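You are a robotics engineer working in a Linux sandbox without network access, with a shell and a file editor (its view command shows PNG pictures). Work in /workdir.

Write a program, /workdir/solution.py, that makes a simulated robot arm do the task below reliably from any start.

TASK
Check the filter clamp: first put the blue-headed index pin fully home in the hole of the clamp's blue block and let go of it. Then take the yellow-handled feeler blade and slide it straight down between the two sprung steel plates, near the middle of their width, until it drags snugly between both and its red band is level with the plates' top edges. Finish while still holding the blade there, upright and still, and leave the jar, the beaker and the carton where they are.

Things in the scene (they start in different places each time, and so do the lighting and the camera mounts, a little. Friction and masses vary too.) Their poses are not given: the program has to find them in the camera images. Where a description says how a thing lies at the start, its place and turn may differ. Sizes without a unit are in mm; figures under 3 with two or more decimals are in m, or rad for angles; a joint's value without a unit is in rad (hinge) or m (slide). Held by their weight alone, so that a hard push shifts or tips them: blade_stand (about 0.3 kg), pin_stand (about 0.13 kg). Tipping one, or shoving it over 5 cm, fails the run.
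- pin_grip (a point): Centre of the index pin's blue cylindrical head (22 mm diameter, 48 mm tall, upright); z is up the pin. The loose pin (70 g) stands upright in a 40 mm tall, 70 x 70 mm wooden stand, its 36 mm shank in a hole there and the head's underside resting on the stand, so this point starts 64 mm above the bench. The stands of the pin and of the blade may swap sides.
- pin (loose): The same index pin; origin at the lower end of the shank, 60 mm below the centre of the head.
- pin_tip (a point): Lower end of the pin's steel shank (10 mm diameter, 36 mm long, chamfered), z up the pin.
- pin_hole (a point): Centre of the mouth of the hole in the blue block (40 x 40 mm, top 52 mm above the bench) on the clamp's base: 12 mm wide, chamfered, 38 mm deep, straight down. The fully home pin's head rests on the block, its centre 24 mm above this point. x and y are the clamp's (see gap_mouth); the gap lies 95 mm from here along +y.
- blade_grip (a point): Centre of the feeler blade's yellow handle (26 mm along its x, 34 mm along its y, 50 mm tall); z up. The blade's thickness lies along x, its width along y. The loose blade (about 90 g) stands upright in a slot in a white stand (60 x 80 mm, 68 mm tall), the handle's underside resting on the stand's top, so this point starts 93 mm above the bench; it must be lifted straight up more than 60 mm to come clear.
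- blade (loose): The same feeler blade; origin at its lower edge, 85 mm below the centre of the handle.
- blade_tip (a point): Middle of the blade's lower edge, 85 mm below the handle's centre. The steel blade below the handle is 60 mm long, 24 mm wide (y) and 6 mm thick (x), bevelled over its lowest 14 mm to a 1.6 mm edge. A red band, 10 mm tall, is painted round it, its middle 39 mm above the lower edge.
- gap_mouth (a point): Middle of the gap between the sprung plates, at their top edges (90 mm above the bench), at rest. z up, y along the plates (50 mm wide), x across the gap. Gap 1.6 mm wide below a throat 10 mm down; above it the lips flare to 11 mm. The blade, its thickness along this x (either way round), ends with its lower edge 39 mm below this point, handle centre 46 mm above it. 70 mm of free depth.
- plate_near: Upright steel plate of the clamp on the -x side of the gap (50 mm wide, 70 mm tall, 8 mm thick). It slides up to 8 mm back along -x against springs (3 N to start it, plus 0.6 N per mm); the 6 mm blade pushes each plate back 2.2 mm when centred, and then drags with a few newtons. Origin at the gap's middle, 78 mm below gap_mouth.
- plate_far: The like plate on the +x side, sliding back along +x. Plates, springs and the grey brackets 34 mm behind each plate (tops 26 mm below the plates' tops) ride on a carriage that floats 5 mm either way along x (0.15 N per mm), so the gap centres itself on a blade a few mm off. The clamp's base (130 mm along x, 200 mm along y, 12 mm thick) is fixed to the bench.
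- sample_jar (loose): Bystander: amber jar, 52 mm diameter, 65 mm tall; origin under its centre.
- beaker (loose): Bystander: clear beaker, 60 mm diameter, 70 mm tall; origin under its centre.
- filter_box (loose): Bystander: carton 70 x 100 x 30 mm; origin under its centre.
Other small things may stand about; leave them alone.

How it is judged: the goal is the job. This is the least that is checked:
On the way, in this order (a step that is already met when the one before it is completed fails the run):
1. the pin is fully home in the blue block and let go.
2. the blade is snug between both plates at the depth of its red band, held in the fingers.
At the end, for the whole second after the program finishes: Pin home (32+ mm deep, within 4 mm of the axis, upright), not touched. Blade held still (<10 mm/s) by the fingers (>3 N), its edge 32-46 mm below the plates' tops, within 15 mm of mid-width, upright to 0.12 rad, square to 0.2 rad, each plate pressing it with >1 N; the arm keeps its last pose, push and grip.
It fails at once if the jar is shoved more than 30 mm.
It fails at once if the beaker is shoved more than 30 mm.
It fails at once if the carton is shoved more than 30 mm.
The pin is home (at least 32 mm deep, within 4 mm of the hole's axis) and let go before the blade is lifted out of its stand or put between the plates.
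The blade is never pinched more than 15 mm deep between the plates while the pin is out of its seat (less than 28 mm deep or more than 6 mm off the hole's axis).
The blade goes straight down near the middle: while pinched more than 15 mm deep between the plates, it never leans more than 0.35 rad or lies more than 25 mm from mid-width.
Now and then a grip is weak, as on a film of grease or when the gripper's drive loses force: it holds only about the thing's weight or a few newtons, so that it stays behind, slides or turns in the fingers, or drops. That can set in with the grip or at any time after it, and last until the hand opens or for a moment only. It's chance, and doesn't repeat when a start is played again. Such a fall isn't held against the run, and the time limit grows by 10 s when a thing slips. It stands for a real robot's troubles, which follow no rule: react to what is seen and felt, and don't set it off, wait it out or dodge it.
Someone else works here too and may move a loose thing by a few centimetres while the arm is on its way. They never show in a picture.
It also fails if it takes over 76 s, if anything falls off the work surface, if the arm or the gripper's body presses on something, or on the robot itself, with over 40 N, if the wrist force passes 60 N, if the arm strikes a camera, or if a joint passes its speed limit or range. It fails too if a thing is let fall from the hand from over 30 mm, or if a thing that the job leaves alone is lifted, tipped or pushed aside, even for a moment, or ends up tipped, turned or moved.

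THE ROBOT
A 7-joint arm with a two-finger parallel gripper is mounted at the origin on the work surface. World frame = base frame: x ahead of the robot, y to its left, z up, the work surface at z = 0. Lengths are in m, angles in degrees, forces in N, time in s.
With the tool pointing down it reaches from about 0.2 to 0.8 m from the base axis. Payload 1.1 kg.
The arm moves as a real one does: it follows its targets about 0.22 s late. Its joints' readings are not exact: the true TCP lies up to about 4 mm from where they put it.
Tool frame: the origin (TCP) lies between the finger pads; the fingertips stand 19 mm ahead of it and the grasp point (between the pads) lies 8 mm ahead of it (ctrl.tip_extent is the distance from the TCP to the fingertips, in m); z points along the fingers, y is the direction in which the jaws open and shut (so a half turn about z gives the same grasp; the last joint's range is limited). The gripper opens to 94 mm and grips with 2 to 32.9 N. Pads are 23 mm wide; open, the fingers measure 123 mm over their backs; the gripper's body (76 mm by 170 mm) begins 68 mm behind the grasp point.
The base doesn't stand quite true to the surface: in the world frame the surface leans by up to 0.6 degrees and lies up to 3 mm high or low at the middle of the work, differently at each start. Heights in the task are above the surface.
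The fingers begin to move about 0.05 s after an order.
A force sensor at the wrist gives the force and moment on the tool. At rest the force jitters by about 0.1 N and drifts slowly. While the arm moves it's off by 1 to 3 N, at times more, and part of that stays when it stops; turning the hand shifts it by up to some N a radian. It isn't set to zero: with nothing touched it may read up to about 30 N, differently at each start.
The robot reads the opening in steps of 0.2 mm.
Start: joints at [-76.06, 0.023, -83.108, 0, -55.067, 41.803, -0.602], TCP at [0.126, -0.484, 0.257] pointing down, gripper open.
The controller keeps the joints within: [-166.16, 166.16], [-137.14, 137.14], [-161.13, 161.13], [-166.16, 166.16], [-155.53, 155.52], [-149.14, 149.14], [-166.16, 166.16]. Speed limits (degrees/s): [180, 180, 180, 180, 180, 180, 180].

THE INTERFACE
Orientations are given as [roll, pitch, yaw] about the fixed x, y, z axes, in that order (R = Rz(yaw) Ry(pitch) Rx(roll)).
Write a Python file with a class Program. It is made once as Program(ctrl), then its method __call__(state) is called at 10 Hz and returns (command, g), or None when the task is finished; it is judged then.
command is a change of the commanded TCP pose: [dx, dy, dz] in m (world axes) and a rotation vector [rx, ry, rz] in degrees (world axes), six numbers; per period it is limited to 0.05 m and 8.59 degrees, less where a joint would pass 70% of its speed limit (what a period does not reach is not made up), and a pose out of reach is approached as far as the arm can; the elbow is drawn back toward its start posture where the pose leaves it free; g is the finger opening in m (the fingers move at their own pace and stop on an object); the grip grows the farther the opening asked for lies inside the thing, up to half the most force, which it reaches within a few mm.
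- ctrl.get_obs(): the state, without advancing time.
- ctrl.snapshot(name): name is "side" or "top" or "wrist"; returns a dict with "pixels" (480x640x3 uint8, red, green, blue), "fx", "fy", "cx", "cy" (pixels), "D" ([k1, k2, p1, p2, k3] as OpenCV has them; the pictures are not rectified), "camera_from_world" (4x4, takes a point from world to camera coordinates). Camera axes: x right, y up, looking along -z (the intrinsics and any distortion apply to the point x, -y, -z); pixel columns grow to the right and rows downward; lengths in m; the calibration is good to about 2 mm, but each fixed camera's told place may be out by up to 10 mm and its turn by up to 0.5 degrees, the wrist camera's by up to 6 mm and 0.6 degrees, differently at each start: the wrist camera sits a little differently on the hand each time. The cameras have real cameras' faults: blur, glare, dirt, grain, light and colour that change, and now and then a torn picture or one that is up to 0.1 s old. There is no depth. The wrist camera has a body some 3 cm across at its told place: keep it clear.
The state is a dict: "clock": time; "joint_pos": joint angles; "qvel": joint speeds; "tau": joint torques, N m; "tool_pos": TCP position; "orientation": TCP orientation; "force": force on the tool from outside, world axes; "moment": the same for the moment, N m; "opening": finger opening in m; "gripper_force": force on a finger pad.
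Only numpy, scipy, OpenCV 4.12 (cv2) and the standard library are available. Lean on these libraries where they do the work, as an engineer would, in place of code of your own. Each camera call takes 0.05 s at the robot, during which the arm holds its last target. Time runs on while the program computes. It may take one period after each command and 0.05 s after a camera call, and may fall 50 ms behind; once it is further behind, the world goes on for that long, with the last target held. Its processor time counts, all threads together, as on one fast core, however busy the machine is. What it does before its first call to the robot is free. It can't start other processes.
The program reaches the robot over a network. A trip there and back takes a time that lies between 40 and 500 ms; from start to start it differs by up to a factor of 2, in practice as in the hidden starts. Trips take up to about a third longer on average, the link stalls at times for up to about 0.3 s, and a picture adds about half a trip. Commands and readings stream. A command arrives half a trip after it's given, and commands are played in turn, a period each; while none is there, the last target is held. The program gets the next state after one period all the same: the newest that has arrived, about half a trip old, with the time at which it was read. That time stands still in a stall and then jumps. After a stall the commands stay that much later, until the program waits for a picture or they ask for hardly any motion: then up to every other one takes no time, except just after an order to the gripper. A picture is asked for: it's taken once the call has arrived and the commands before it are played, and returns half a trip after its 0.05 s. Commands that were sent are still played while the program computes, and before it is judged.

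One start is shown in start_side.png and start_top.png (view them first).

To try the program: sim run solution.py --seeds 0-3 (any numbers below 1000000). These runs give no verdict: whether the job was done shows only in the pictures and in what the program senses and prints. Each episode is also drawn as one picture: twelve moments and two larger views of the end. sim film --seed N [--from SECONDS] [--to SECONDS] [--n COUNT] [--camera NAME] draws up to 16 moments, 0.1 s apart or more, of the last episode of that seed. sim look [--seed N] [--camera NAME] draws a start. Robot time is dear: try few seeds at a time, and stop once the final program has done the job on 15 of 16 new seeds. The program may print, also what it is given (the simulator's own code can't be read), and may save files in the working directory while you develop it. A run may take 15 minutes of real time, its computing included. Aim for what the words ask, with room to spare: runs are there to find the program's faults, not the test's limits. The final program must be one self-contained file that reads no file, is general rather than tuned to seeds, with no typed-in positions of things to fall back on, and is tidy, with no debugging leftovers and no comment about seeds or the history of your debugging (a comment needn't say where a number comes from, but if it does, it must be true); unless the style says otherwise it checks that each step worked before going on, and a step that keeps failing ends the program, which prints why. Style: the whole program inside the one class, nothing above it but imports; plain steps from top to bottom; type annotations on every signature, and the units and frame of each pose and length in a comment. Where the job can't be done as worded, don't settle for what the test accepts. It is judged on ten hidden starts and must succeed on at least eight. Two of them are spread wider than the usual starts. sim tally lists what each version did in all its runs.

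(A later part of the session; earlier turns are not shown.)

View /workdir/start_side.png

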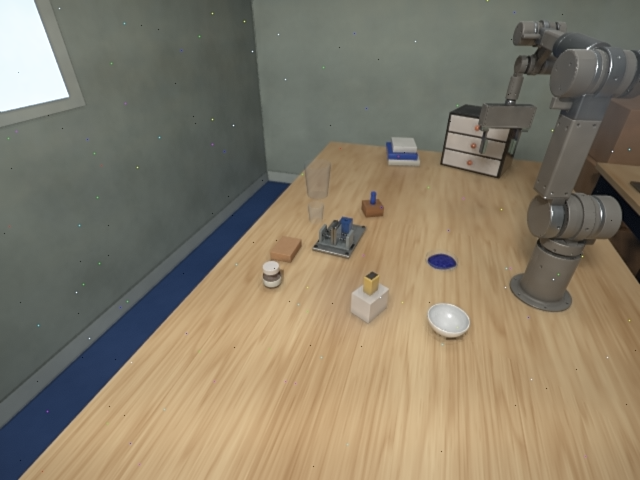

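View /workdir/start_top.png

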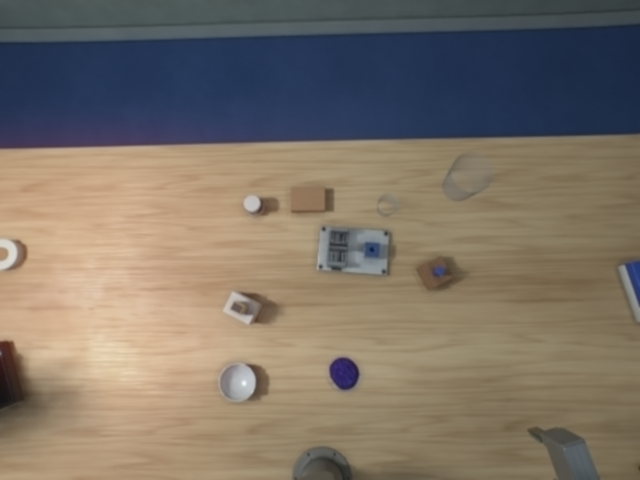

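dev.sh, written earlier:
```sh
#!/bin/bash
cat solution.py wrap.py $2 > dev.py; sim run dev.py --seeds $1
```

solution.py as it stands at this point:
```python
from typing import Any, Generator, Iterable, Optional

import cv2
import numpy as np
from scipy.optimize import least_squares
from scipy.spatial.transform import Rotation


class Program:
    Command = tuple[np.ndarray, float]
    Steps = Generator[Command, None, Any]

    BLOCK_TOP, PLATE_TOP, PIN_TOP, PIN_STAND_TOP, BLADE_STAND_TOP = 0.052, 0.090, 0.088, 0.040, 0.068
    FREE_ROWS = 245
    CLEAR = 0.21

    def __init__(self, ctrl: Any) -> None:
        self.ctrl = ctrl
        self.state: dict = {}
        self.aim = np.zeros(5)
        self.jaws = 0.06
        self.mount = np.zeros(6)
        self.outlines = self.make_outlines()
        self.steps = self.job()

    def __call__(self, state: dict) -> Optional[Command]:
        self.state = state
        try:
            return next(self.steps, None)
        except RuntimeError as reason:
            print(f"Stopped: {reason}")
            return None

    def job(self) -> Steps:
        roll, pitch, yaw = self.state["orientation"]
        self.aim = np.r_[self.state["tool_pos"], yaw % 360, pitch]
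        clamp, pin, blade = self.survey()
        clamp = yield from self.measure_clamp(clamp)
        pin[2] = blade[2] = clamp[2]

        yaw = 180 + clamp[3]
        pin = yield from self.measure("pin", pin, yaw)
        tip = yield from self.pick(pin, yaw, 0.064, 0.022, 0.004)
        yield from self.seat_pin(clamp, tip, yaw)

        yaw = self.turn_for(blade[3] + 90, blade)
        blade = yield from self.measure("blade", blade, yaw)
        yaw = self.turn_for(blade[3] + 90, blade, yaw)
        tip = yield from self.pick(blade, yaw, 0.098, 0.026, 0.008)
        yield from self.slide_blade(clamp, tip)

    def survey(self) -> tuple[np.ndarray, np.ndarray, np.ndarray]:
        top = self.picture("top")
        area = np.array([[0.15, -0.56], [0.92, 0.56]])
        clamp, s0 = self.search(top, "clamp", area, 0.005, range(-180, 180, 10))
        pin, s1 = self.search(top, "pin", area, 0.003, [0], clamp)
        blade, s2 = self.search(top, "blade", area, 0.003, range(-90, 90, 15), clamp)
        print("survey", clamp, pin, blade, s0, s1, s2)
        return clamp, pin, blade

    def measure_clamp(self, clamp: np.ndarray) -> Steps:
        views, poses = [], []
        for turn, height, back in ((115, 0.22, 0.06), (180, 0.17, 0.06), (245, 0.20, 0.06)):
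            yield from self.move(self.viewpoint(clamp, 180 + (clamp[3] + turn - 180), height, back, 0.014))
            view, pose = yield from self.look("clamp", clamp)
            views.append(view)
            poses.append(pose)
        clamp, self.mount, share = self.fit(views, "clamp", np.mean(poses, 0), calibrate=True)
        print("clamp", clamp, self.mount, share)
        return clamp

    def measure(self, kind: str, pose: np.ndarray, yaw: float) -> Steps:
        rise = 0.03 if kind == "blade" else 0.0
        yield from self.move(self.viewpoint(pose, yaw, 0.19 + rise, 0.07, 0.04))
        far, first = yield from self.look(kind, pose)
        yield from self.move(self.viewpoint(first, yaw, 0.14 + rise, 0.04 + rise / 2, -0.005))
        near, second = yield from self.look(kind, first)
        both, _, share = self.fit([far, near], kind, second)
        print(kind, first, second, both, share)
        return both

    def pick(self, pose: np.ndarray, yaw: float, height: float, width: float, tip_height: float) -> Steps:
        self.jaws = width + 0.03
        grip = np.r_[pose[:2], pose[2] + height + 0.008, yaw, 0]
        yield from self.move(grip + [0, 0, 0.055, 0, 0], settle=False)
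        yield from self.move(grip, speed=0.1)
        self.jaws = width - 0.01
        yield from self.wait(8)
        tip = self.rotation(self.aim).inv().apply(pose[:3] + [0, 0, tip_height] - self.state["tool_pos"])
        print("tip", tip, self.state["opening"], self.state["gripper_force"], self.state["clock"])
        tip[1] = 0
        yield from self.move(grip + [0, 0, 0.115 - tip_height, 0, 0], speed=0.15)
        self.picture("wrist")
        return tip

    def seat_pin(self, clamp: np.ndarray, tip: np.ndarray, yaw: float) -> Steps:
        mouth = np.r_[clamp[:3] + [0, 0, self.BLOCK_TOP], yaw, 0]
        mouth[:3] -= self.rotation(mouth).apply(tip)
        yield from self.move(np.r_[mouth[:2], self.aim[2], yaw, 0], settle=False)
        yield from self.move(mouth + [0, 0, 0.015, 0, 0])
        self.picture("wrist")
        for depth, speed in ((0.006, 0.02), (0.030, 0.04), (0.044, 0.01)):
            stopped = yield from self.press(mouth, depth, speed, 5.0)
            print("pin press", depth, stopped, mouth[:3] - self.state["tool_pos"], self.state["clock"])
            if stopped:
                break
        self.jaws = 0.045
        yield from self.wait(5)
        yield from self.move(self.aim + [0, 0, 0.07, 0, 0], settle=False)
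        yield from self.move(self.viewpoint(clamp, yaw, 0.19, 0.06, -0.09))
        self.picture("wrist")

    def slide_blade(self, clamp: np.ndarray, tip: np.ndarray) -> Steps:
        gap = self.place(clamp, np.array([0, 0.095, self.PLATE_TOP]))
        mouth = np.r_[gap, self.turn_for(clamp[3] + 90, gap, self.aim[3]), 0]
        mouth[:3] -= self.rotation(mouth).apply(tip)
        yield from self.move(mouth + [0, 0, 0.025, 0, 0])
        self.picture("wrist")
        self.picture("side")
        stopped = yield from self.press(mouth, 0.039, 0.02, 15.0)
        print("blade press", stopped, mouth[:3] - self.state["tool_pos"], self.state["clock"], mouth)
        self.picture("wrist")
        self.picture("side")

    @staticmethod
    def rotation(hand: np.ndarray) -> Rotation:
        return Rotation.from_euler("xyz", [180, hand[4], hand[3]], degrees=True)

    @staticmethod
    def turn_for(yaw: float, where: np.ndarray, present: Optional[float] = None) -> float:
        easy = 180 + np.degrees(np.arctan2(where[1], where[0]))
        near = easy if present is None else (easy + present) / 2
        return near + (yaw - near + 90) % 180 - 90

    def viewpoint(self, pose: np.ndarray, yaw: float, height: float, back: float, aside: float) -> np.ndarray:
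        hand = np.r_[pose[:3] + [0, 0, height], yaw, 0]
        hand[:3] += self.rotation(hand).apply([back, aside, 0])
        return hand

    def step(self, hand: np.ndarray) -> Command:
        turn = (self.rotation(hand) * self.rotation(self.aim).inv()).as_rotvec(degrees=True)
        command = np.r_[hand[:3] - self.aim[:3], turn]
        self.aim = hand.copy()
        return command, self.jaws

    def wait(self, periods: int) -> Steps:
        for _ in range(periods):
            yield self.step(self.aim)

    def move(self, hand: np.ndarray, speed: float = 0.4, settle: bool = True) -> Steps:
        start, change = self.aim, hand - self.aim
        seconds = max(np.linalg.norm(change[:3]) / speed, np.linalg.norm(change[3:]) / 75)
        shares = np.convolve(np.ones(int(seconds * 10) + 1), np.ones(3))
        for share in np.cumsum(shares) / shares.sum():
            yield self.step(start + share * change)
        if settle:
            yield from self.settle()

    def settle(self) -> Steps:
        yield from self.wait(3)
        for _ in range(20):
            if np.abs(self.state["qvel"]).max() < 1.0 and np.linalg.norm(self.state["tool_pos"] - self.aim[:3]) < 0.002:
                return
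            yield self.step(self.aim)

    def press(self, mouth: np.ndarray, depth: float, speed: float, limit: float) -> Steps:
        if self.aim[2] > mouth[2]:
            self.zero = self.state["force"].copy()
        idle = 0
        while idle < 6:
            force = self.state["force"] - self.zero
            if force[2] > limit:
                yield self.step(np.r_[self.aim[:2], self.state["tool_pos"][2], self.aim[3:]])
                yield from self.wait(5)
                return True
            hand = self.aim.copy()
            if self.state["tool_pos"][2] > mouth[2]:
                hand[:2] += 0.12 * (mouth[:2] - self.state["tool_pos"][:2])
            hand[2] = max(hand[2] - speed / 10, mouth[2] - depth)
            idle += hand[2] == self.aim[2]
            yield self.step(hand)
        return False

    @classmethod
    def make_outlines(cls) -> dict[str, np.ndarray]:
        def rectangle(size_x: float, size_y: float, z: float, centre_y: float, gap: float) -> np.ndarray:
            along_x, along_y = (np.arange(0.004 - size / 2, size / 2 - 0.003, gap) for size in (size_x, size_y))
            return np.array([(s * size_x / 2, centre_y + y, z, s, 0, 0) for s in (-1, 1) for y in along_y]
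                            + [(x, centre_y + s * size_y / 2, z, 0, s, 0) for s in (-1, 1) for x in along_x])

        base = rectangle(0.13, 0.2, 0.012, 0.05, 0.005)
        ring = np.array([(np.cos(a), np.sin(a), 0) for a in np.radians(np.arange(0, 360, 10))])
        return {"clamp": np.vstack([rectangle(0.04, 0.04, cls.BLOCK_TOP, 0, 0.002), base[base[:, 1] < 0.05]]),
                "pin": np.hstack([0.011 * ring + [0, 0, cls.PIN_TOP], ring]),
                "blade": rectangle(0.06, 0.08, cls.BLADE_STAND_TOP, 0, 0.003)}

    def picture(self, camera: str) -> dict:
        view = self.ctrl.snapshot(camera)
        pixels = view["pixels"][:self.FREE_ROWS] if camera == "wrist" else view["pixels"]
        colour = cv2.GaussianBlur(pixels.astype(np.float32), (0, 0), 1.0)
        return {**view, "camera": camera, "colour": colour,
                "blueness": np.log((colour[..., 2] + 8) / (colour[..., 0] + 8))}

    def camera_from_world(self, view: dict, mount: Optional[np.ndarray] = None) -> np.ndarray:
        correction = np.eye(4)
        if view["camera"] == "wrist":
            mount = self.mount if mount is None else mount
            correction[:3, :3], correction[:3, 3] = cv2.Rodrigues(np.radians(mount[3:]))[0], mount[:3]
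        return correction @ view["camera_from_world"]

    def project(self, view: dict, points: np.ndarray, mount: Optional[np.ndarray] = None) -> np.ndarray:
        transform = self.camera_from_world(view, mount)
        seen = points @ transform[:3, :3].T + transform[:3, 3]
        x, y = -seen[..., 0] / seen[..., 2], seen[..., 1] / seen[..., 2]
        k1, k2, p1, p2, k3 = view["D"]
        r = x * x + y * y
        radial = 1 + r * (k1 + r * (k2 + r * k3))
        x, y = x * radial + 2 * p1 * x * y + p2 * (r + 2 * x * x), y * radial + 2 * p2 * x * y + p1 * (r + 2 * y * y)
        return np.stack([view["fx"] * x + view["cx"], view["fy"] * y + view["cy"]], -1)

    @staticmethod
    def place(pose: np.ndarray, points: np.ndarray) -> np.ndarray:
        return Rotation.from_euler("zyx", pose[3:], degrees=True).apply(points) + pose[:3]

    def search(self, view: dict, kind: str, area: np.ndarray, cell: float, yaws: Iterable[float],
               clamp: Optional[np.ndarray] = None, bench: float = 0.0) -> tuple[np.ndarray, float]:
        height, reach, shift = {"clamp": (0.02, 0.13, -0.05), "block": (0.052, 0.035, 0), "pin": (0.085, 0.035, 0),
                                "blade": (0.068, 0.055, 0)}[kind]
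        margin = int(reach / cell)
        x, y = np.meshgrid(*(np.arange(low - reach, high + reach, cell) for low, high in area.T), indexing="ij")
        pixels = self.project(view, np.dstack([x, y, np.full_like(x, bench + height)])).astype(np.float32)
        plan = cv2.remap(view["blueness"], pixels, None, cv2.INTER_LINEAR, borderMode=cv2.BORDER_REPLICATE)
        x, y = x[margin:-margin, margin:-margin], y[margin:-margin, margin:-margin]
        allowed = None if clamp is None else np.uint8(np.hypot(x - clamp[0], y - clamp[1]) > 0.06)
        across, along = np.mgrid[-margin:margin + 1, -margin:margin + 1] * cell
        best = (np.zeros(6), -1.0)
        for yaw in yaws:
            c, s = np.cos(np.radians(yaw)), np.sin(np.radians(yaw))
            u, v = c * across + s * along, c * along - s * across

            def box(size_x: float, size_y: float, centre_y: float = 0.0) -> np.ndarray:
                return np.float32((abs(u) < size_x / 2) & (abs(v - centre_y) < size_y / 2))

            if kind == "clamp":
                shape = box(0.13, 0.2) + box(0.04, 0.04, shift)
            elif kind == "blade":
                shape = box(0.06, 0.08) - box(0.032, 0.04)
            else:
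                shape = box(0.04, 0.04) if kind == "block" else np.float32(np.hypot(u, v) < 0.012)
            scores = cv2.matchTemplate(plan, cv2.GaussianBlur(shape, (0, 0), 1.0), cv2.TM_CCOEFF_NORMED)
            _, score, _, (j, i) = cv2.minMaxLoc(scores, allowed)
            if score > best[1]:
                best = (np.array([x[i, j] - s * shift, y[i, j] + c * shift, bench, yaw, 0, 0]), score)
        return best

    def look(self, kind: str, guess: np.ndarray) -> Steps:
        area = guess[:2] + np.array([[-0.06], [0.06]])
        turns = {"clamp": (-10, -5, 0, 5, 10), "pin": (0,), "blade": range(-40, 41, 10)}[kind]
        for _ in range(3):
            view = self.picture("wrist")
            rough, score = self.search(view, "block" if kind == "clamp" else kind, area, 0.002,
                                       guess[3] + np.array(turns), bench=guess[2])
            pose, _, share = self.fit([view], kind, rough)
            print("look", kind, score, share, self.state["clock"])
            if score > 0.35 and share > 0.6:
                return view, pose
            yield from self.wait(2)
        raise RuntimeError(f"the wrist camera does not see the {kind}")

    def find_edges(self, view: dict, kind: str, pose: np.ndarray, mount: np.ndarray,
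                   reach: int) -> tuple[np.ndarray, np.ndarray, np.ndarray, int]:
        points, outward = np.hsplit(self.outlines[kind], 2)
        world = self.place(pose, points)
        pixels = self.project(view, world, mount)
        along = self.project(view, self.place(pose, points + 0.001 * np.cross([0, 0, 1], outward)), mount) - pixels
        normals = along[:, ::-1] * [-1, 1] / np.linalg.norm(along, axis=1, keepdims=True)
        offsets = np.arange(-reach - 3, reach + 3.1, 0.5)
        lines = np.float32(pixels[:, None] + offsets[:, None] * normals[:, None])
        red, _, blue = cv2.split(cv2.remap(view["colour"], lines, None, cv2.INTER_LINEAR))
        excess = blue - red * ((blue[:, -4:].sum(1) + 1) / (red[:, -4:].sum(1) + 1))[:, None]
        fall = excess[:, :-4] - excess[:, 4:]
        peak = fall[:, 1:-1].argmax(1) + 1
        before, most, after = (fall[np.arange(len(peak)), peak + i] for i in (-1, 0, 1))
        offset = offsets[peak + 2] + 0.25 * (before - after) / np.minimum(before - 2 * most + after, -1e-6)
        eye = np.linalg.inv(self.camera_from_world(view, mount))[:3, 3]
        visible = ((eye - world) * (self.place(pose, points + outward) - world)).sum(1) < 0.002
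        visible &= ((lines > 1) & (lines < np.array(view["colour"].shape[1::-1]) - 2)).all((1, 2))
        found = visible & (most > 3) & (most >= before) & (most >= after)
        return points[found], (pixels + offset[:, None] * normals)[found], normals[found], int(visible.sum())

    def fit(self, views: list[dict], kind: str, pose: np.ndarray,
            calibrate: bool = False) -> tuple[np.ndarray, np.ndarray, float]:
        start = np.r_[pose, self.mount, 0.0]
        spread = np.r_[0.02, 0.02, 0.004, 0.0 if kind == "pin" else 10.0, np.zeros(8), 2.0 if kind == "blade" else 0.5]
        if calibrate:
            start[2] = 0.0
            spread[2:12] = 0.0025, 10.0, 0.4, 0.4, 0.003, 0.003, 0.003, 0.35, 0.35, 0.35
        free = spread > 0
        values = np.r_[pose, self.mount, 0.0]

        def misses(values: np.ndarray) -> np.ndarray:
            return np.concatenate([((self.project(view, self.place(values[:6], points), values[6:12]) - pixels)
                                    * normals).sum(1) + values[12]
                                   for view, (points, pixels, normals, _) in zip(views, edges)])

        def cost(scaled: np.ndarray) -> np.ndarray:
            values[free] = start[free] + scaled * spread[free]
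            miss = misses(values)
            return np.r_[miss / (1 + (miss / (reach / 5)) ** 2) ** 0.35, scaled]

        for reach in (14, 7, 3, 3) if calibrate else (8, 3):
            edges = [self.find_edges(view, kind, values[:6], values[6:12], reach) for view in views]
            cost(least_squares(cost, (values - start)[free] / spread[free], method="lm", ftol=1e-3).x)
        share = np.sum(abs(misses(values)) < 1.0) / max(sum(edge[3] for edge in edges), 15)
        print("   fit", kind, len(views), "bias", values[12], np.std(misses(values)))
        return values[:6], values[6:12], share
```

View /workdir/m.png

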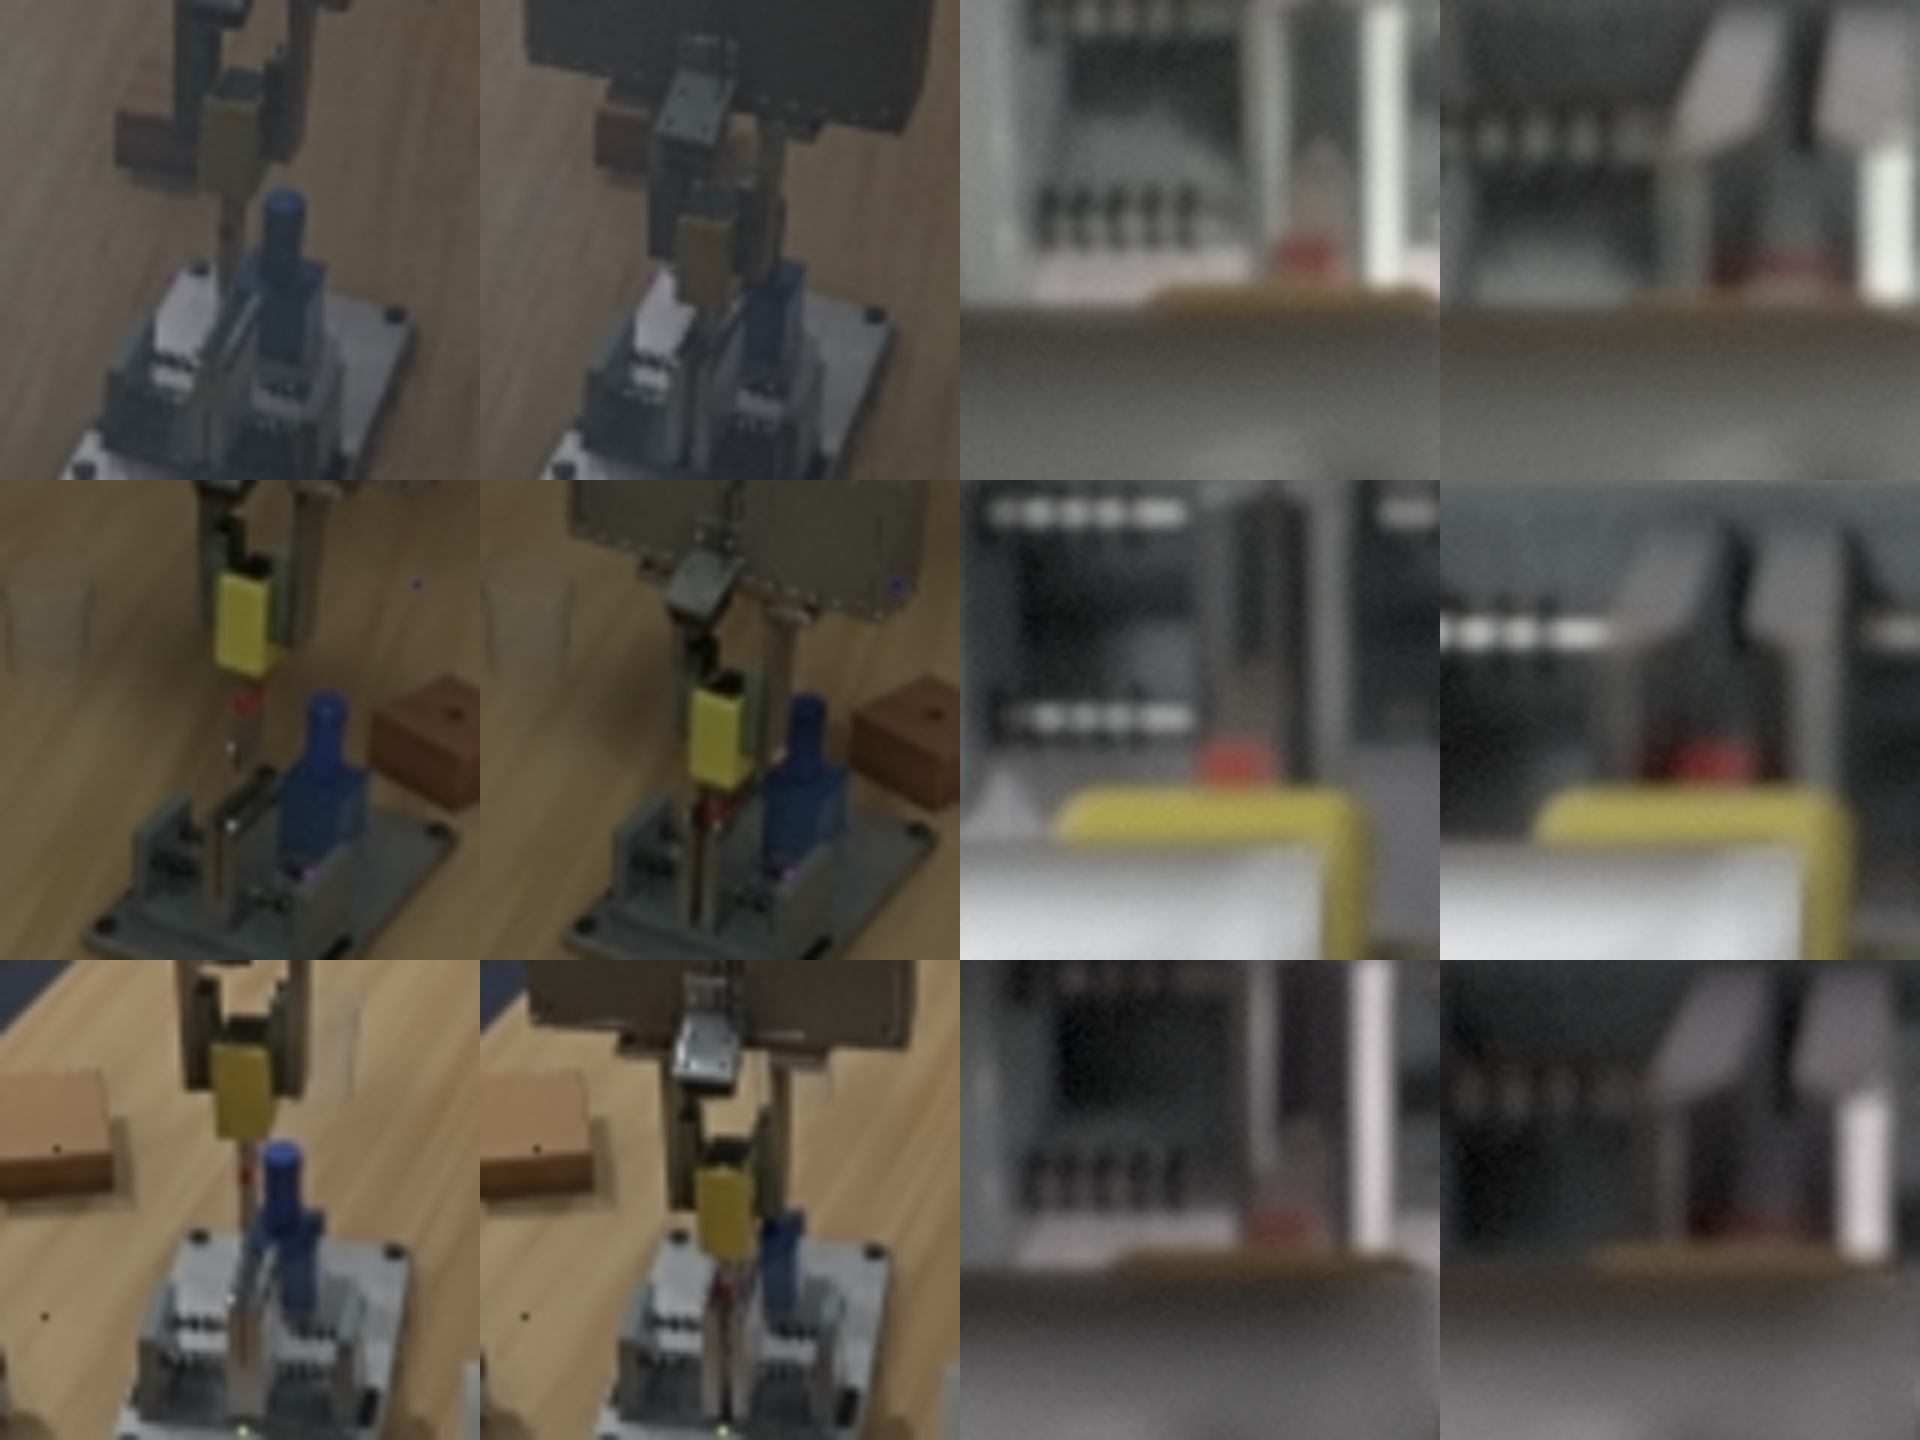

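```bash
cd /workdir; python3 - <<'E'
s=open('solution.py').read()
a=s.index('    def job(self)'); b=s.index('    @staticmethod\n    def rotation')
s=s[:a]+'''    def job(self) -> Steps:
        _, pitch, yaw = self.state["orientation"]
        self.aim = np.r_[self.state["tool_pos"], yaw % 360, pitch]
        clamp = self.survey()
        yield from self.measure_clamp(clamp)

        pin = yield from self.find("pin")
        for _ in range(self.TRIES):
            pin, yaw = yield from self.measure("pin", pin)
            tip = yield from self.pick("pin", pin, yaw)
            if tip is not None:
                break
        else:
            raise RuntimeError("the pin keeps slipping out of the fingers")
        yield from self.seat_pin(tip)
        if not (yield from self.pin_is_home()):
            raise RuntimeError("the pin is not home")

        blade = yield from self.find("blade")
        for _ in range(self.TRIES):
            blade, yaw = yield from self.measure("blade", blade)
            tip = yield from self.pick("blade", blade, yaw)
            if tip is not None:
                break
        else:
            raise RuntimeError("the blade keeps slipping out of the fingers")
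        yield from self.slide_blade(tip)
        print("done")

    def survey(self) -> np.ndarray:
        for _ in range(self.TRIES):
            self.overview = self.picture("top")
            clamp, score = self.search(self.overview, "clamp", self.WORK_AREA, 0.005, range(-180, 180, 10))
            print("survey", clamp, score)
            if score > 0.75:
                return clamp
        raise RuntimeError("the top camera does not see the clamp")

    def measure_clamp(self, clamp: np.ndarray) -> Steps:
        views, poses = [], []
        for turn, height in ((-65, 0.22), (0, 0.17), (65, 0.20)):
            yield from self.move(self.viewpoint(clamp, self.turn_for(clamp[3], clamp) + turn, height, 0.06, 0.014))
            view, pose = self.look("clamp", clamp)
            if pose is not None:
                views.append(view)
                poses.append(pose)
        if len(views) < 2:
            raise RuntimeError("the wrist camera does not see the clamp")
        self.clamp, self.mount, share = self.fit(views, "clamp", np.mean(poses, 0), calibrate=True)
        print("clamp", self.clamp, self.mount, share)

    def find(self, kind: str) -> Steps:
        ruled_out = [self.clamp]
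        for _ in range(self.TRIES):
            guess, score = self.search(self.overview, kind, self.WORK_AREA, 0.003,
                                       [0] if kind == "pin" else range(-90, 90, 15), ruled_out, self.clamp[2])
            print("find", kind, guess, score)
            view, pose = yield from self.look_from_above(kind, guess)
            if pose is not None:
                self.far = view
                return pose
            ruled_out.append(guess)
        raise RuntimeError(f"the {kind} is not to be found")

    def grip_yaw(self, kind: str, pose: np.ndarray) -> float:
        return self.turn_for(self.clamp[3] if kind == "pin" else pose[3] + 90, pose, self.aim[3])

    def look_from_above(self, kind: str, guess: np.ndarray) -> Steps:
        yield from self.move(self.viewpoint(guess, self.grip_yaw(kind, guess), 0.19 if kind == "pin" else 0.22, 0.07, 0.04))
        return self.look(kind, guess)

    def measure(self, kind: str, pose: np.ndarray) -> Steps:
        height, back = (0.14, 0.04) if kind == "pin" else (0.17, 0.055)
        for _ in range(self.TRIES):
            far, self.far = self.far, None
            if far is None:
                far, seen = yield from self.look_from_above(kind, pose)
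                if seen is None:
                    continue
                pose = seen
            yield from self.move(self.viewpoint(pose, self.grip_yaw(kind, pose), height, back, -0.005))
            near, seen = self.look(kind, pose)
            if seen is None:
                continue
            moved = np.linalg.norm(seen[:2] - pose[:2]) > 0.004
            pose = seen
            if not moved:
                pose, _, share = self.fit([far, near], kind, pose)
                print(kind, pose, share)
                if share > 0.7:
                    return pose, self.grip_yaw(kind, pose)
            print("MOVED", pose)
        raise RuntimeError(f"the {kind} cannot be measured")

    def pick(self, kind: str, pose: np.ndarray, yaw: float) -> Steps:
        height, width, tip_height = (0.072, 0.022, 0.004) if kind == "pin" else (0.106, 0.026, 0.008)
        shift = np.clip(self.mount[1] - 0.001, 0, 0.004) if kind == "blade" else 0.0
        grip = self.viewpoint(pose, yaw, height, shift, 0.0)
        self.jaws = width + 0.03
        yield from self.move(grip + self.UP * 0.055, settle=False)
        yield from self.move(grip, speed=0.1)
        yield from self.close(width)
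        tip = self.rotation(self.aim).inv().apply(pose[:3] + [0, 0, tip_height] - self.state["tool_pos"])
        tip[1] = 0
        if self.holds(width):
            if kind == "blade":
                self.gripped_row = self.handle_row(tip)
            yield from self.move(grip + self.UP * 0.012, speed=0.04, settle=False)
            yield from self.move(grip + self.UP * (0.13 - tip_height), speed=0.15)
            if self.holds(width):
                return tip
        print("LOST", kind, self.state["clock"])
        self.jaws = 0.06
        yield from self.wait(4)
        yield from self.move(grip + self.UP * (0.13 - tip_height), settle=False)
        return None

    def close(self, width: float) -> Steps:
        self.jaws = width - 0.01
        yield from self.wait(4)
        for _ in range(12):
            if self.state["gripper_force"] > 12 or self.state["opening"] < width - 0.006:
                break
            yield from self.wait(1)
        yield from self.wait(1)

    def holds(self, width: float) -> bool:
        return abs(self.state["opening"] - width) < 0.004 and self.state["gripper_force"] > 0.5

    def seat_pin(self, tip: np.ndarray) -> Steps:
        mouth = np.r_[self.place(self.clamp, np.array([0, 0, self.BLOCK_TOP])), self.aim[3:]]
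        mouth[:3] -= self.rotation(mouth).apply(tip)
        yield from self.move(np.r_[mouth[:2], self.aim[2:]], settle=False)
        yield from self.move(mouth + self.UP * 0.02, speed=0.2)
        for shift in ((0, 0), (3, 0), (-3, 0), (0, 3), (0, -3), (7, 0), (-7, 0)):
            if not self.holds(0.022):
                raise RuntimeError("the pin was dropped")
            spot = mouth + np.r_[self.rotation(mouth).apply([*shift, 0]) / 1000, 0, 0]
            if any(shift):
                yield from self.move(self.aim + self.UP * 0.006, speed=0.05, settle=False)
                yield from self.move(np.r_[spot[:2], self.aim[2:]])
            zero = self.state["force"]
            for depth, speed in ((0.004, 0.025), (0.032, 0.04), (0.041, 0.008)):
                felt = yield from self.press(spot, depth, speed, zero, 5.0)
                if felt[-1, 1] > 5.0:
                    break
            print("pin press", felt[-1], self.state["force"] - zero, self.state["clock"])
            if felt[-1, 0] > 0.006:
                break
        else:
            raise RuntimeError("the pin does not enter the hole")
        self.jaws = 0.045
        yield from self.wait(4)
        yield from self.move(mouth + self.UP * 0.03, speed=0.2, settle=False)

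    def pin_is_home(self) -> Steps:
        home = np.r_[self.place(self.clamp, np.array([0, 0, 0.012])), 0, 0, 0]
        yield from self.move(self.viewpoint(self.clamp, self.aim[3], 0.19, 0.06, 0.12))
        for _ in range(self.TRIES):
            pose, _, share = self.fit([self.picture("wrist")], "pin", home)
            print("home", (pose - home)[:3] * 1000, share)
            if share > 0.5 and np.linalg.norm(pose[:2] - home[:2]) < 0.003:
                return True
        return False

    def slide_blade(self, tip: np.ndarray) -> Steps:
        gap = self.place(self.clamp, np.array([0, 0.095, self.PLATE_TOP]))
        mouth = np.r_[gap, self.turn_for(self.clamp[3] + 90, gap, self.aim[3]), 0]
        mouth[:3] -= self.rotation(mouth).apply(tip)
        yield from self.move(mouth + self.UP * 0.035)
        for _ in range(self.TRIES):
            if not self.holds(0.026):
                raise RuntimeError("the blade was dropped")
            before = self.handle_row(tip)
            self.picture("side")
            zero = self.state["force"]
            felt = yield from self.press(mouth, 0.02, 0.025, zero, 15.0, 1.0)
            pinched = felt[felt[:, 1] > 1.0, 0]
            throat = pinched[0] - 0.0015 if len(pinched) else 0.01
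            print("throat", throat, np.round(felt[-14:] * [1000, 1], 1).tolist())
            felt = yield from self.press(mouth, throat + 0.029 + 0.001, 0.02, zero, 15.0)
            after = self.handle_row(tip)
            self.picture("side")
            print("blade press", felt[-1], felt[:, 1].max(), self.gripped_row, before, after, self.state["gripper_force"], self.state["clock"])
            return

    def handle_row(self, tip: np.ndarray) -> Optional[float]:
        view = self.picture("wrist")
        hand = Rotation.from_euler("xyz", self.state["orientation"], degrees=True)
        edge = tip + [[-0.017, side, -0.06] for side in (-0.010, -0.008, -0.006, 0.006, 0.008, 0.010)]
        columns, rows = np.int32(self.project(view, hand.apply(edge) + self.state["tool_pos"])).T
        first = rows[0] - 35
        red, green, blue = cv2.GaussianBlur(np.float32(view["pixels"]), (0, 0), 1.0)[first:first + 60, columns].T + 8
        yellow = np.median(np.log(np.minimum(red, green) / blue), 0)
        rise = yellow[4:] - yellow[:-4]
        peak = rise.argmax()
        print("   handle", rows[0], first + peak + 2, rise[peak])
        if rise[peak] < 0.1:
            return None
        near = np.arange(max(peak - 3, 0), min(peak + 4, len(rise)))
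        return first + 2 + np.average(near, weights=np.maximum(rise[near] - rise[peak] / 2, 0))

'''+s[b:]
a=s.index('    def press(self'); b=s.index('    @classmethod')
s=s[:a]+'''    def press(self, mouth: np.ndarray, depth: float, speed: float, zero: np.ndarray, limit: float,
              touch: float = np.inf) -> Steps:
        felt, idle = [], 0
        while idle < 7:
            position, force = self.state["tool_pos"], self.state["force"] - zero
            felt.append((mouth[2] - position[2], force[2]))
            hand = self.aim.copy()
            if force[2] > limit:
                hand[2] = position[2] + 0.0005
                yield self.step(hand)
                yield from self.wait(3)
                break
            if len(felt) > 3 and all(push > touch for _, push in felt[-3:]):
                break
            if position[2] > mouth[2]:
                hand[:2] += 0.08 * (mouth[:2] - position[:2])
            hand[:2] += 0.00005 * (force[:2] - np.clip(force[:2], -1.5, 1.5))
            hand[2] = max(hand[2] - speed / 10, mouth[2] - depth)
            idle += hand[2] == self.aim[2]
            yield self.step(hand)
        return np.array(felt)

'''+s[b:]
a=s.index('    def look(self'); b=s.index('    def find_edges')
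s=s[:a]+'''    def look(self, kind: str, guess: np.ndarray) -> tuple[dict, Optional[np.ndarray]]:
        area = guess[:2] + np.array([[-0.07], [0.07]])
        turns = {"clamp": (-10, -5, 0, 5, 10), "pin": (0,), "blade": range(-90, 90, 10)}[kind]
        for _ in range(2):
            view = self.picture("wrist")
            rough, score = self.search(view, "block" if kind == "clamp" else kind, area, 0.002,
                                       guess[3] + np.array(turns), [] if kind == "clamp" else [self.clamp], guess[2])
            pose, _, share = self.fit([view], kind, rough)
            print("look", kind, pose[:4], round(score, 2), round(share, 2), self.state["clock"])
            if score > 0.35 and share > 0.6:
                return view, pose
        return view, None

'''+s[b:]
s=s.replace('clamp: Optional[np.ndarray] = None, bench','ruled_out: Iterable[np.ndarray] = (), bench')
s=s.replace('''        allowed = None if clamp is None else np.uint8(np.hypot(x - clamp[0], y - clamp[1]) > 0.06)
''','''        allowed = np.ones(x.shape, np.uint8)
        for spot in ruled_out:
            allowed[np.hypot(x - spot[0], y - spot[1]) < 0.05] = 0
''')
s=s.replace('rectangle(0.13, 0.2, 0.012','rectangle(0.1288, 0.1988, 0.012')
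s=s.replace('''    CLEAR = 0.21
''','''    TRIES = 3
    UP = np.array([0, 0, 1.0, 0, 0])
    WORK_AREA = np.array([[0.2, -0.55], [0.85, 0.55]])
''')
s=s.replace('''        print("   fit", kind, len(views), "bias", values[12], np.std(misses(values)))\n''','')
open('solution.py','w').write(s)
E
./dev.sh 100-107 > o.txt; cat o.txt
```

```text
seed 100: ran (44.28 s, 0.14 s of it while the program computed)
  peaks (forces smoothed over 0.04 s; joint_speed as a share of its limit): {'wrist_N': 7.88, 'joint_speed': 0.56}
  printed:
    survey [  0.5679   0.033    0.     -20.       0.       0.    ] 0.9758367538452148
    LOG d/r_181521.pkl
    look clamp [  0.5712   0.0492   0.0011 -16.5259] 0.98 0.97 3.2667
    look clamp [  0.5688   0.0442  -0.0004 -16.5843] 0.99 1.0 5.5167
    look clamp [  0.5723   0.0396   0.001  -16.4687] 0.99 1.0 7.7333
    clamp [  0.5739   0.0448   0.0006 -16.4958   0.2926   0.2609] [ 0.0012 -0.0042 -0.0003 -0.1143 -0.1997 -0.0562] 1.0
    find pin [ 0.423  -0.282   0.0006  0.      0.      0.    ] 0.8987005352973938
    look pin [ 0.4251 -0.2713 -0.0005  0.    ] 0.98 1.0 9.9417
    look pin [ 0.4253 -0.2708 -0.0025  0.    ] 0.96 1.0 11.3667
    pin [ 0.4253 -0.2712 -0.0016  0.      0.      0.    ] 0.9375
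    pin press [0.039  8.4155] [-1.8563  0.007   8.4113] 23.7
    home [-0.4484  0.0557 -1.4315] 0.95
    find blade [ 0.487   0.355   0.0006 15.      0.      0.    ] 0.8168812394142151
    look blade [ 0.4926  0.37    0.0028 22.7761] 0.77 1.0 28.925
    look blade [ 0.4924  0.3694  0.0056 22.8153] 0.74 1.0 30.45
    blade [ 0.4926  0.3699  0.0021 22.7408  0.      0.    ] 0.9941860465116279
       handle 270 272 0.15229917
       handle 270 273 0.24509367
    throat 0.008399141314704596 [[-17.9, -0.4], [-15.2, 0.2], [-12.6, 0.6], [-10.3, 0.6], [-7.8, 0.3], [-5.3, 0.1], [-3.6, 0.5], [-0.1, 0.2], [2.4, -0.1], [4.9, 0.1], [7.2, 0.1], [9.9, 1.3], [11.5, 2.5], [13.1, 2.5]]
       handle 270 270 0.18350519
    blade press [0.0375 2.0188] 3.2804426439250314 272.25867422403564 272.8195110621606 270.4844343770139 16.450493931770325 42.2917
    done
seed 101: ran (45.09 s, 0.08 s of it while the program computed)
  peaks (forces smoothed over 0.04 s; joint_speed as a share of its limit): {'wrist_N': 13.17, 'joint_speed': 0.47}
  printed:
    survey [ 0.53  -0.155  0.     0.     0.     0.   ] 0.9777314066886902
    LOG d/r_181517.pkl
    look clamp [ 0.5281 -0.1536 -0.0002  3.1609] 0.98 0.99 2.675
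    look clamp [ 0.528  -0.1587  0.0006  3.2334] 0.98 0.96 5.0417
    look clamp [ 0.5325 -0.161   0.0008  3.1868] 0.98 0.85 7.3333
    clamp [ 0.5325 -0.1568 -0.0006  3.1367 -0.6866 -0.4599] [ 0.0014 -0.0027 -0.0016 -0.2378 -0.168  -0.044 ] 1.0
    find pin [ 0.582   0.33   -0.0006  0.      0.      0.    ] 0.8672173023223877
    look pin [ 0.5852  0.3345 -0.0021  0.    ] 0.98 1.0 10.6167
    look pin [ 0.5851  0.3349 -0.0032  0.    ] 0.97 1.0 12.0417
    pin [ 0.5852  0.3347 -0.0023  0.      0.      0.    ] 1.0
    pin press [0.0367 7.6771] [-3.7031  1.3553 13.3916] 24.4833
    home [-0.2524 -0.8295 -1.3374] 0.8
    find blade [  0.547   -0.368   -0.0006 -15.       0.       0.    ] 0.8192324638366699
    look blade [  0.5465  -0.3726   0.003  -14.6344] 0.78 1.0 29.8167
    look blade [  0.5462  -0.3727   0.0051 -14.5413] 0.77 1.0 31.4
    blade [  0.5465  -0.3726   0.0028 -14.5609   0.       0.    ] 1.0
       handle 266 270 0.26324442
       handle 264 267 0.27285796
    throat 0.007018949859785297 [[-20.5, 0.0], [-17.0, 0.5], [-14.9, 0.1], [-11.8, 0.2], [-9.2, 0.2], [-6.5, 0.7], [-3.9, 0.1], [-2.0, 0.3], [1.1, 0.2], [3.4, 0.0], [5.7, 0.3], [8.5, 1.5], [10.4, 3.0], [12.1, 2.8]]
       handle 266 266 0.2592027
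    blade press [0.036  1.9612] 3.5152654254512505 270.2885135852929 267.4949950416302 266.22703627529603 16.447292268276215 43.0083
    done
seed 102: ran (51.27 s, 0.07 s of it while the program computed)
  peaks (forces smoothed over 0.04 s; joint_speed as a share of its limit): {'wrist_N': 15.46, 'joint_speed': 0.58}
  printed:
    survey [  0.4563  -0.1442   0.     -10.       0.       0.    ] 0.9816205501556396
    LOG d/r_181515.pkl
    look clamp [ 0.4457 -0.1526 -0.0094 -7.1822] 0.96 1.0 2.5167
    look clamp [ 0.4481 -0.153  -0.0099 -7.1208] 0.95 1.0 4.7
    look clamp [ 0.4496 -0.1514 -0.0085 -7.2414] 0.96 1.0 6.925
    clamp [ 0.4475 -0.1511 -0.0043 -7.1705 -0.0335  0.1719] [ 0.0002  0.0031 -0.0055 -0.0999 -0.3147 -0.0956] 1.0
    find pin [ 0.45    0.282  -0.0043  0.      0.      0.    ] 0.8924593329429626
    look pin [ 0.4424  0.275  -0.0045  0.    ] 0.96 1.0 9.7167
    look pin [ 0.4422  0.2763 -0.0031  0.    ] 0.96 1.0 11.15
    pin [0.4428 0.2758 0.0005 0.     0.     0.    ] 1.0
    LOST pin 16.05
    look pin [ 0.4413  0.2744 -0.0007  0.    ] 0.96 1.0 17.95
    look pin [ 0.4412  0.2749 -0.0011  0.    ] 0.96 1.0 19.65
    pin [0.4414 0.2747 0.0002 0.     0.     0.    ] 1.0
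    pin press [0.0342 5.3442] [-2.9551  0.7068 16.1535] 31.475
    home [ 0.381  -2.6076 -1.0252] 1.0
    find blade [ 0.505  -0.299  -0.0043  0.      0.      0.    ] 0.8101508021354675
    look blade [ 0.4953 -0.3072 -0.0031  0.0626] 0.75 1.0 36.3333
    look blade [ 0.4949 -0.3074 -0.0002  0.0302] 0.7 0.99 37.8417
    blade [ 0.4951 -0.3073 -0.0026  0.0297  0.      0.    ] 0.9863945578231292
       handle 247 220 0.0032041557
       handle 246 246 0.05350203
    throat 0.00749520906310003 [[-19.5, 0.7], [-16.0, 0.4], [-13.1, 0.5], [-10.9, 0.4], [-8.1, 0.1], [-5.6, 0.2], [-3.2, 0.9], [-0.9, 0.1], [1.6, 0.8], [4.3, 0.5], [6.6, 0.1], [9.0, 2.4], [11.0, 2.9], [13.8, 2.9]]
       handle 247 246 0.06397352
    blade press [0.0365 1.8781] 3.4000139382351735 None None None 16.44759625196457 49.2833
    done
seed 103: ran (41.78 s, 0.07 s of it while the program computed)
  peaks (forces smoothed over 0.04 s; joint_speed as a share of its limit): {'wrist_N': 7.95, 'joint_speed': 0.51}
  printed:
    survey [ 0.6687 -0.0092  0.     10.      0.      0.    ] 0.9506593346595764
    LOG d/r_181516.pkl
    look clamp [ 0.6623 -0.0225 -0.0021 11.9393] 0.99 1.0 3.1917
    look clamp [ 0.6659 -0.0288 -0.0026 11.8549] 0.99 1.0 5.3667
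    look clamp [ 0.6731 -0.0286 -0.0013 11.6927] 0.99 1.0 7.5583
    clamp [ 0.6693 -0.0229 -0.0011 11.8531 -0.204   0.2425] [ 0.004  -0.0025 -0.0022 -0.2491 -0.232  -0.053 ] 1.0
    find pin [ 0.441  -0.198  -0.0011  0.      0.      0.    ] 0.9063717126846313
    look pin [ 0.4392 -0.2186 -0.0021  0.    ] 0.95 1.0 9.7083
    look pin [ 0.4396 -0.2187 -0.0048  0.    ] 0.97 1.0 11.1917
    pin [ 0.4393 -0.219  -0.0048  0.      0.      0.    ] 0.8333333333333334
    pin press [0.0379 7.8346] [-2.4108  0.3275  8.2211] 22.9917
    home [-0.3093 -0.7501 -1.5797] 0.8947368421052632
    find blade [ 0.625   0.244  -0.0011 30.      0.      0.    ] 0.7148824334144592
    look blade [ 0.6285  0.2285 -0.0003 26.4632] 0.77 1.0 27.575
    look blade [ 0.6284  0.2276  0.0051 26.5394] 0.78 1.0 29.075
    blade [ 0.6284  0.2283 -0.0001 26.4841  0.      0.    ] 0.9523809523809523
       handle 266 269 0.16942221
       handle 267 267 0.1506617
    throat 0.00788488662685022 [[-20.3, 0.4], [-18.5, 0.5], [-13.8, 0.8], [-10.5, 0.6], [-8.5, -0.0], [-4.8, 0.6], [-2.7, 0.4], [0.1, 0.3], [2.4, 0.5], [5.3, 0.6], [7.4, 0.4], [9.4, 2.3], [11.8, 2.5], [14.7, 2.3]]
       handle 266 265 0.12850018
    blade press [0.0369 1.6864] 3.7336516784642084 268.69717823617657 267.01506419356417 265.1172127191987 16.451030373573303 39.8833
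    done
seed 104: ran (41.59 s, 0.07 s of it while the program computed)
  peaks (forces smoothed over 0.04 s; joint_speed as a share of its limit): {'wrist_N': 11.93, 'joint_speed': 0.44}
  printed:
    survey [  0.6613  -0.0442   0.     -10.       0.       0.    ] 0.9831982254981995
    LOG d/r_182113.pkl
    look clamp [  0.6678  -0.046    0.0021 -13.1781] 0.99 0.85 3.075
    look clamp [  0.6661  -0.0495  -0.0002 -13.4027] 0.99 0.98 5.2333
    look clamp [  0.6689  -0.0529   0.0002 -13.2286] 0.98 0.97 7.2917
    clamp [  0.6697  -0.0495  -0.0001 -13.2835   0.5347  -0.3206] [-0.0006 -0.0032 -0.001  -0.0809 -0.3396 -0.0972] 1.0
    find pin [ 0.603  -0.318  -0.0001  0.      0.      0.    ] 0.9060469269752502
    look pin [ 0.6104 -0.3272 -0.0016  0.    ] 0.97 1.0 9.6083
    look pin [ 0.6104 -0.3265 -0.0028  0.    ] 0.97 1.0 10.9833
    pin [ 0.6106 -0.3269 -0.001   0.      0.      0.    ] 1.0
    pin press [0.036  8.9417] [-3.559   0.1855 12.3249] 22.625
    home [ 0.1633 -0.6877 -0.7902] 0.7894736842105263
    find blade [  0.43     0.247   -0.0001 -15.       0.       0.    ] 0.858718991279602
    look blade [  0.4381   0.247    0.001  -12.9475] 0.73 1.0 27.175
    look blade [  0.4385   0.2472   0.0066 -12.865 ] 0.68 1.0 28.5333
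    blade [  0.4381   0.247    0.0032 -12.9262   0.       0.    ] 1.0
       handle 265 269 0.155102
       handle 264 271 0.29658473
    throat 0.008314912296516016 [[-16.7, -0.4], [-14.6, 0.1], [-11.9, -0.4], [-9.9, 0.1], [-7.2, -0.1], [-4.9, -0.4], [-2.0, -0.1], [0.3, -0.2], [3.0, -0.7], [5.5, -0.5], [7.9, -0.1], [9.8, 2.2], [11.9, 2.4], [14.6, 2.1]]
       handle 265 269 0.21998106
    blade press [0.0374 1.4044] 3.1796885198696634 269.3951028722546 270.93499427454867 268.8930910901094 16.45068883895874 39.7583
    done
seed 105: ran (41.98 s, 0.08 s of it while the program computed)
  peaks (forces smoothed over 0.04 s; joint_speed as a share of its limit): {'wrist_N': 2.36, 'joint_speed': 0.63}
  printed:
    survey [ 0.5  -0.06  0.    0.    0.    0.  ] 0.987970769405365
    LOG d/r_182130.pkl
    look clamp [ 0.4822 -0.0797  0.0035  0.2665] 0.98 1.0 2.8667
    look clamp [ 0.4882 -0.0833  0.0022  0.1142] 0.98 1.0 5.05
    look clamp [ 0.4941 -0.0796  0.0029  0.4479] 0.98 1.0 7.2083
    clamp [ 0.4881 -0.0766  0.0014  0.2127  0.1023  0.4283] [ 0.0063 -0.0004  0.002  -0.0234 -0.0533  0.0012] 1.0
    find pin [0.549  0.18   0.0014 0.     0.     0.    ] 0.9238185286521912
    look pin [0.5379 0.1665 0.0007 0.    ] 0.98 1.0 9.4417
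    look pin [0.5377 0.1664 0.0004 0.    ] 0.97 1.0 10.7083
    pin [0.5378 0.1664 0.0008 0.     0.     0.    ] 1.0
    pin press [0.0401 2.7618] [ 0.233  -0.5562  2.732 ] 22.3833
    home [ 0.2796 -1.8607 -1.3554] 1.0
    find blade [ 0.544  -0.332   0.0014  0.      0.      0.    ] 0.8488792777061462
    look blade [ 0.5346 -0.351   0.0027  0.2815] 0.77 1.0 27.2333
    look blade [ 0.5339 -0.3509  0.006   0.4026] 0.75 1.0 28.7083
    blade [ 0.5341 -0.3509  0.0034  0.4052  0.      0.    ] 0.9931972789115646
       handle 261 264 0.09803566
       handle 259 266 0.24684311
    throat 0.010427294853327248 [[-16.2, 0.3], [-13.1, 0.2], [-10.1, 0.6], [-7.9, 0.6], [-4.9, -0.0], [-2.6, 0.3], [-0.3, -0.1], [2.6, 0.0], [5.1, 0.1], [7.6, 0.5], [9.9, 0.5], [11.9, 2.7], [14.5, 2.7], [16.9, 2.6]]
       handle 261 265 0.12258428
    blade press [0.0395 1.5939] 3.619226298463193 None 265.6932872705787 264.6448187594362 16.421608328819275 40.1083
    done
seed 106: ran (42.97 s, 0.07 s of it while the program computed)
  peaks (forces smoothed over 0.04 s; joint_speed as a share of its limit): {'wrist_N': 15.29, 'joint_speed': 0.57}
  printed:
    survey [ 0.54  -0.075  0.     0.     0.     0.   ] 0.986122190952301
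    LOG d/r_182152.pkl
    look clamp [ 0.5395 -0.0695 -0.0013 -1.77  ] 0.99 1.0 2.9583
    look clamp [ 0.5409 -0.0715 -0.0005 -1.7948] 0.98 0.94 5.3917
    look clamp [ 0.5431 -0.0709 -0.0008 -1.7963] 0.98 1.0 7.65
    clamp [ 0.5418 -0.0693 -0.0003 -1.7853 -0.438   0.2953] [ 0.003   0.0002 -0.0005 -0.1433  0.1771  0.0568] 0.9974937343358395
    find pin [ 0.579  -0.348  -0.0003  0.      0.      0.    ] 0.8714708089828491
    look pin [ 0.5825 -0.3481 -0.0011  0.    ] 0.97 1.0 9.9917
    look pin [ 0.5825 -0.3475 -0.0014  0.    ] 0.97 1.0 11.5333
    pin [ 0.5827 -0.3477 -0.0003  0.      0.      0.    ] 1.0
    pin press [0.0355 7.4611] [-4.4535  0.2289 15.3205] 23.1917
    home [-1.022  -2.169  -1.3214] 1.0
    find blade [ 0.463   0.271  -0.0003 15.      0.      0.    ] 0.8142766356468201
    look blade [0.4614 0.2771 0.006  8.3431] 0.78 1.0 27.9
    look blade [0.4608 0.2766 0.0092 8.1101] 0.77 0.95 29.4167
    blade [0.4611 0.277  0.0044 8.1595 0.     0.    ] 0.9534883720930233
       handle 260 263 0.12312448
       handle 261 264 0.23262593
    throat 0.007124292000929179 [[-19.1, 0.5], [-16.0, 0.4], [-13.9, 0.3], [-11.0, 0.4], [-9.1, 0.2], [-7.0, 0.1], [-3.8, 0.1], [-1.1, -0.2], [1.2, 0.1], [4.1, 0.2], [6.6, 0.6], [8.6, 2.4], [10.5, 2.1], [13.1, 2.4]]
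       handle 260 262 0.13910201
    blade press [0.0361 1.7267] 3.37395395908551 263.2107540321372 264.39509027102184 261.7111007627929 16.442989110946655 40.7417
    done
seed 107: ran (43.15 s, 0.07 s of it while the program computed)
  peaks (forces smoothed over 0.04 s; joint_speed as a share of its limit): {'wrist_N': 7.73, 'joint_speed': 0.58}
  printed:
    survey [ 0.6187 -0.1392  0.     10.      0.      0.    ] 0.9794471263885498
    LOG d/r_182378.pkl
    look clamp [ 0.6142 -0.1291 -0.0001  8.0507] 0.97 0.87 2.825
    look clamp [ 0.616  -0.1306 -0.002   8.1288] 0.98 0.95 5.1333
    look clamp [ 0.6183 -0.1291 -0.0011  8.1561] 0.98 0.97 7.3833
    clamp [ 0.6159 -0.1279 -0.0001  8.0619  0.4993  0.2815] [ 0.0032 -0.0008 -0.0005  0.0927  0.1546  0.0741] 0.9343832020997376
    find pin [ 0.492   0.138  -0.0001  0.      0.      0.    ] 0.9023154973983765
    look pin [ 0.4929  0.1483 -0.0013  0.    ] 0.96 1.0 9.95
    look pin [ 0.4928  0.1479 -0.0028  0.    ] 0.96 1.0 11.2583
    pin [ 0.4928  0.148  -0.0032  0.      0.      0.    ] 1.0
    pin press [0.0382 6.6079] [-2.6988 -0.0754  7.986 ] 23.1417
    home [ 0.935   0.4138 -1.6226] 1.0
    find blade [ 0.469  -0.254  -0.0001 15.      0.      0.    ] 0.8670605421066284
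    look blade [ 0.4673 -0.2475  0.0033 13.5198] 0.76 1.0 28.0
    look blade [ 0.4667 -0.2478  0.0049 13.6437] 0.73 0.95 29.4
    blade [ 0.467  -0.2475  0.001  13.5721  0.      0.    ] 0.9767441860465116
       handle 260 263 0.1856665
       handle 259 264 0.28286064
    throat 0.01041688834123228 [[-16.5, 0.1], [-13.3, 0.3], [-10.3, 0.5], [-8.0, 0.4], [-5.7, 0.5], [-3.0, 0.2], [-0.9, -0.4], [2.0, 0.7], [4.1, 0.3], [7.0, 0.5], [9.1, 0.3], [11.9, 2.0], [13.6, 2.5], [16.3, 2.4]]
       handle 260 261 0.24256676
    blade press [0.0395 1.8276] 2.9544030924661504 262.95239317669774 263.7832512225407 261.0615837438384 16.435400247573853 41.175
    done
seed 100 drawn, picture: /workdir/pics/film_15_100.png
seed 101 drawn, picture: /workdir/pics/film_15_101.png
seed 102 drawn, picture: /workdir/pics/film_15_102.png
seed 103 drawn, picture: /workdir/pics/film_15_103.png
seed 104 drawn, picture: /workdir/pics/film_15_104.png
seed 105 drawn, picture: /workdir/pics/film_15_105.png
seed 106 drawn, picture: /workdir/pics/film_15_106.png
seed 107 drawn, picture: /workdir/pics/film_15_107.png
8 run
```

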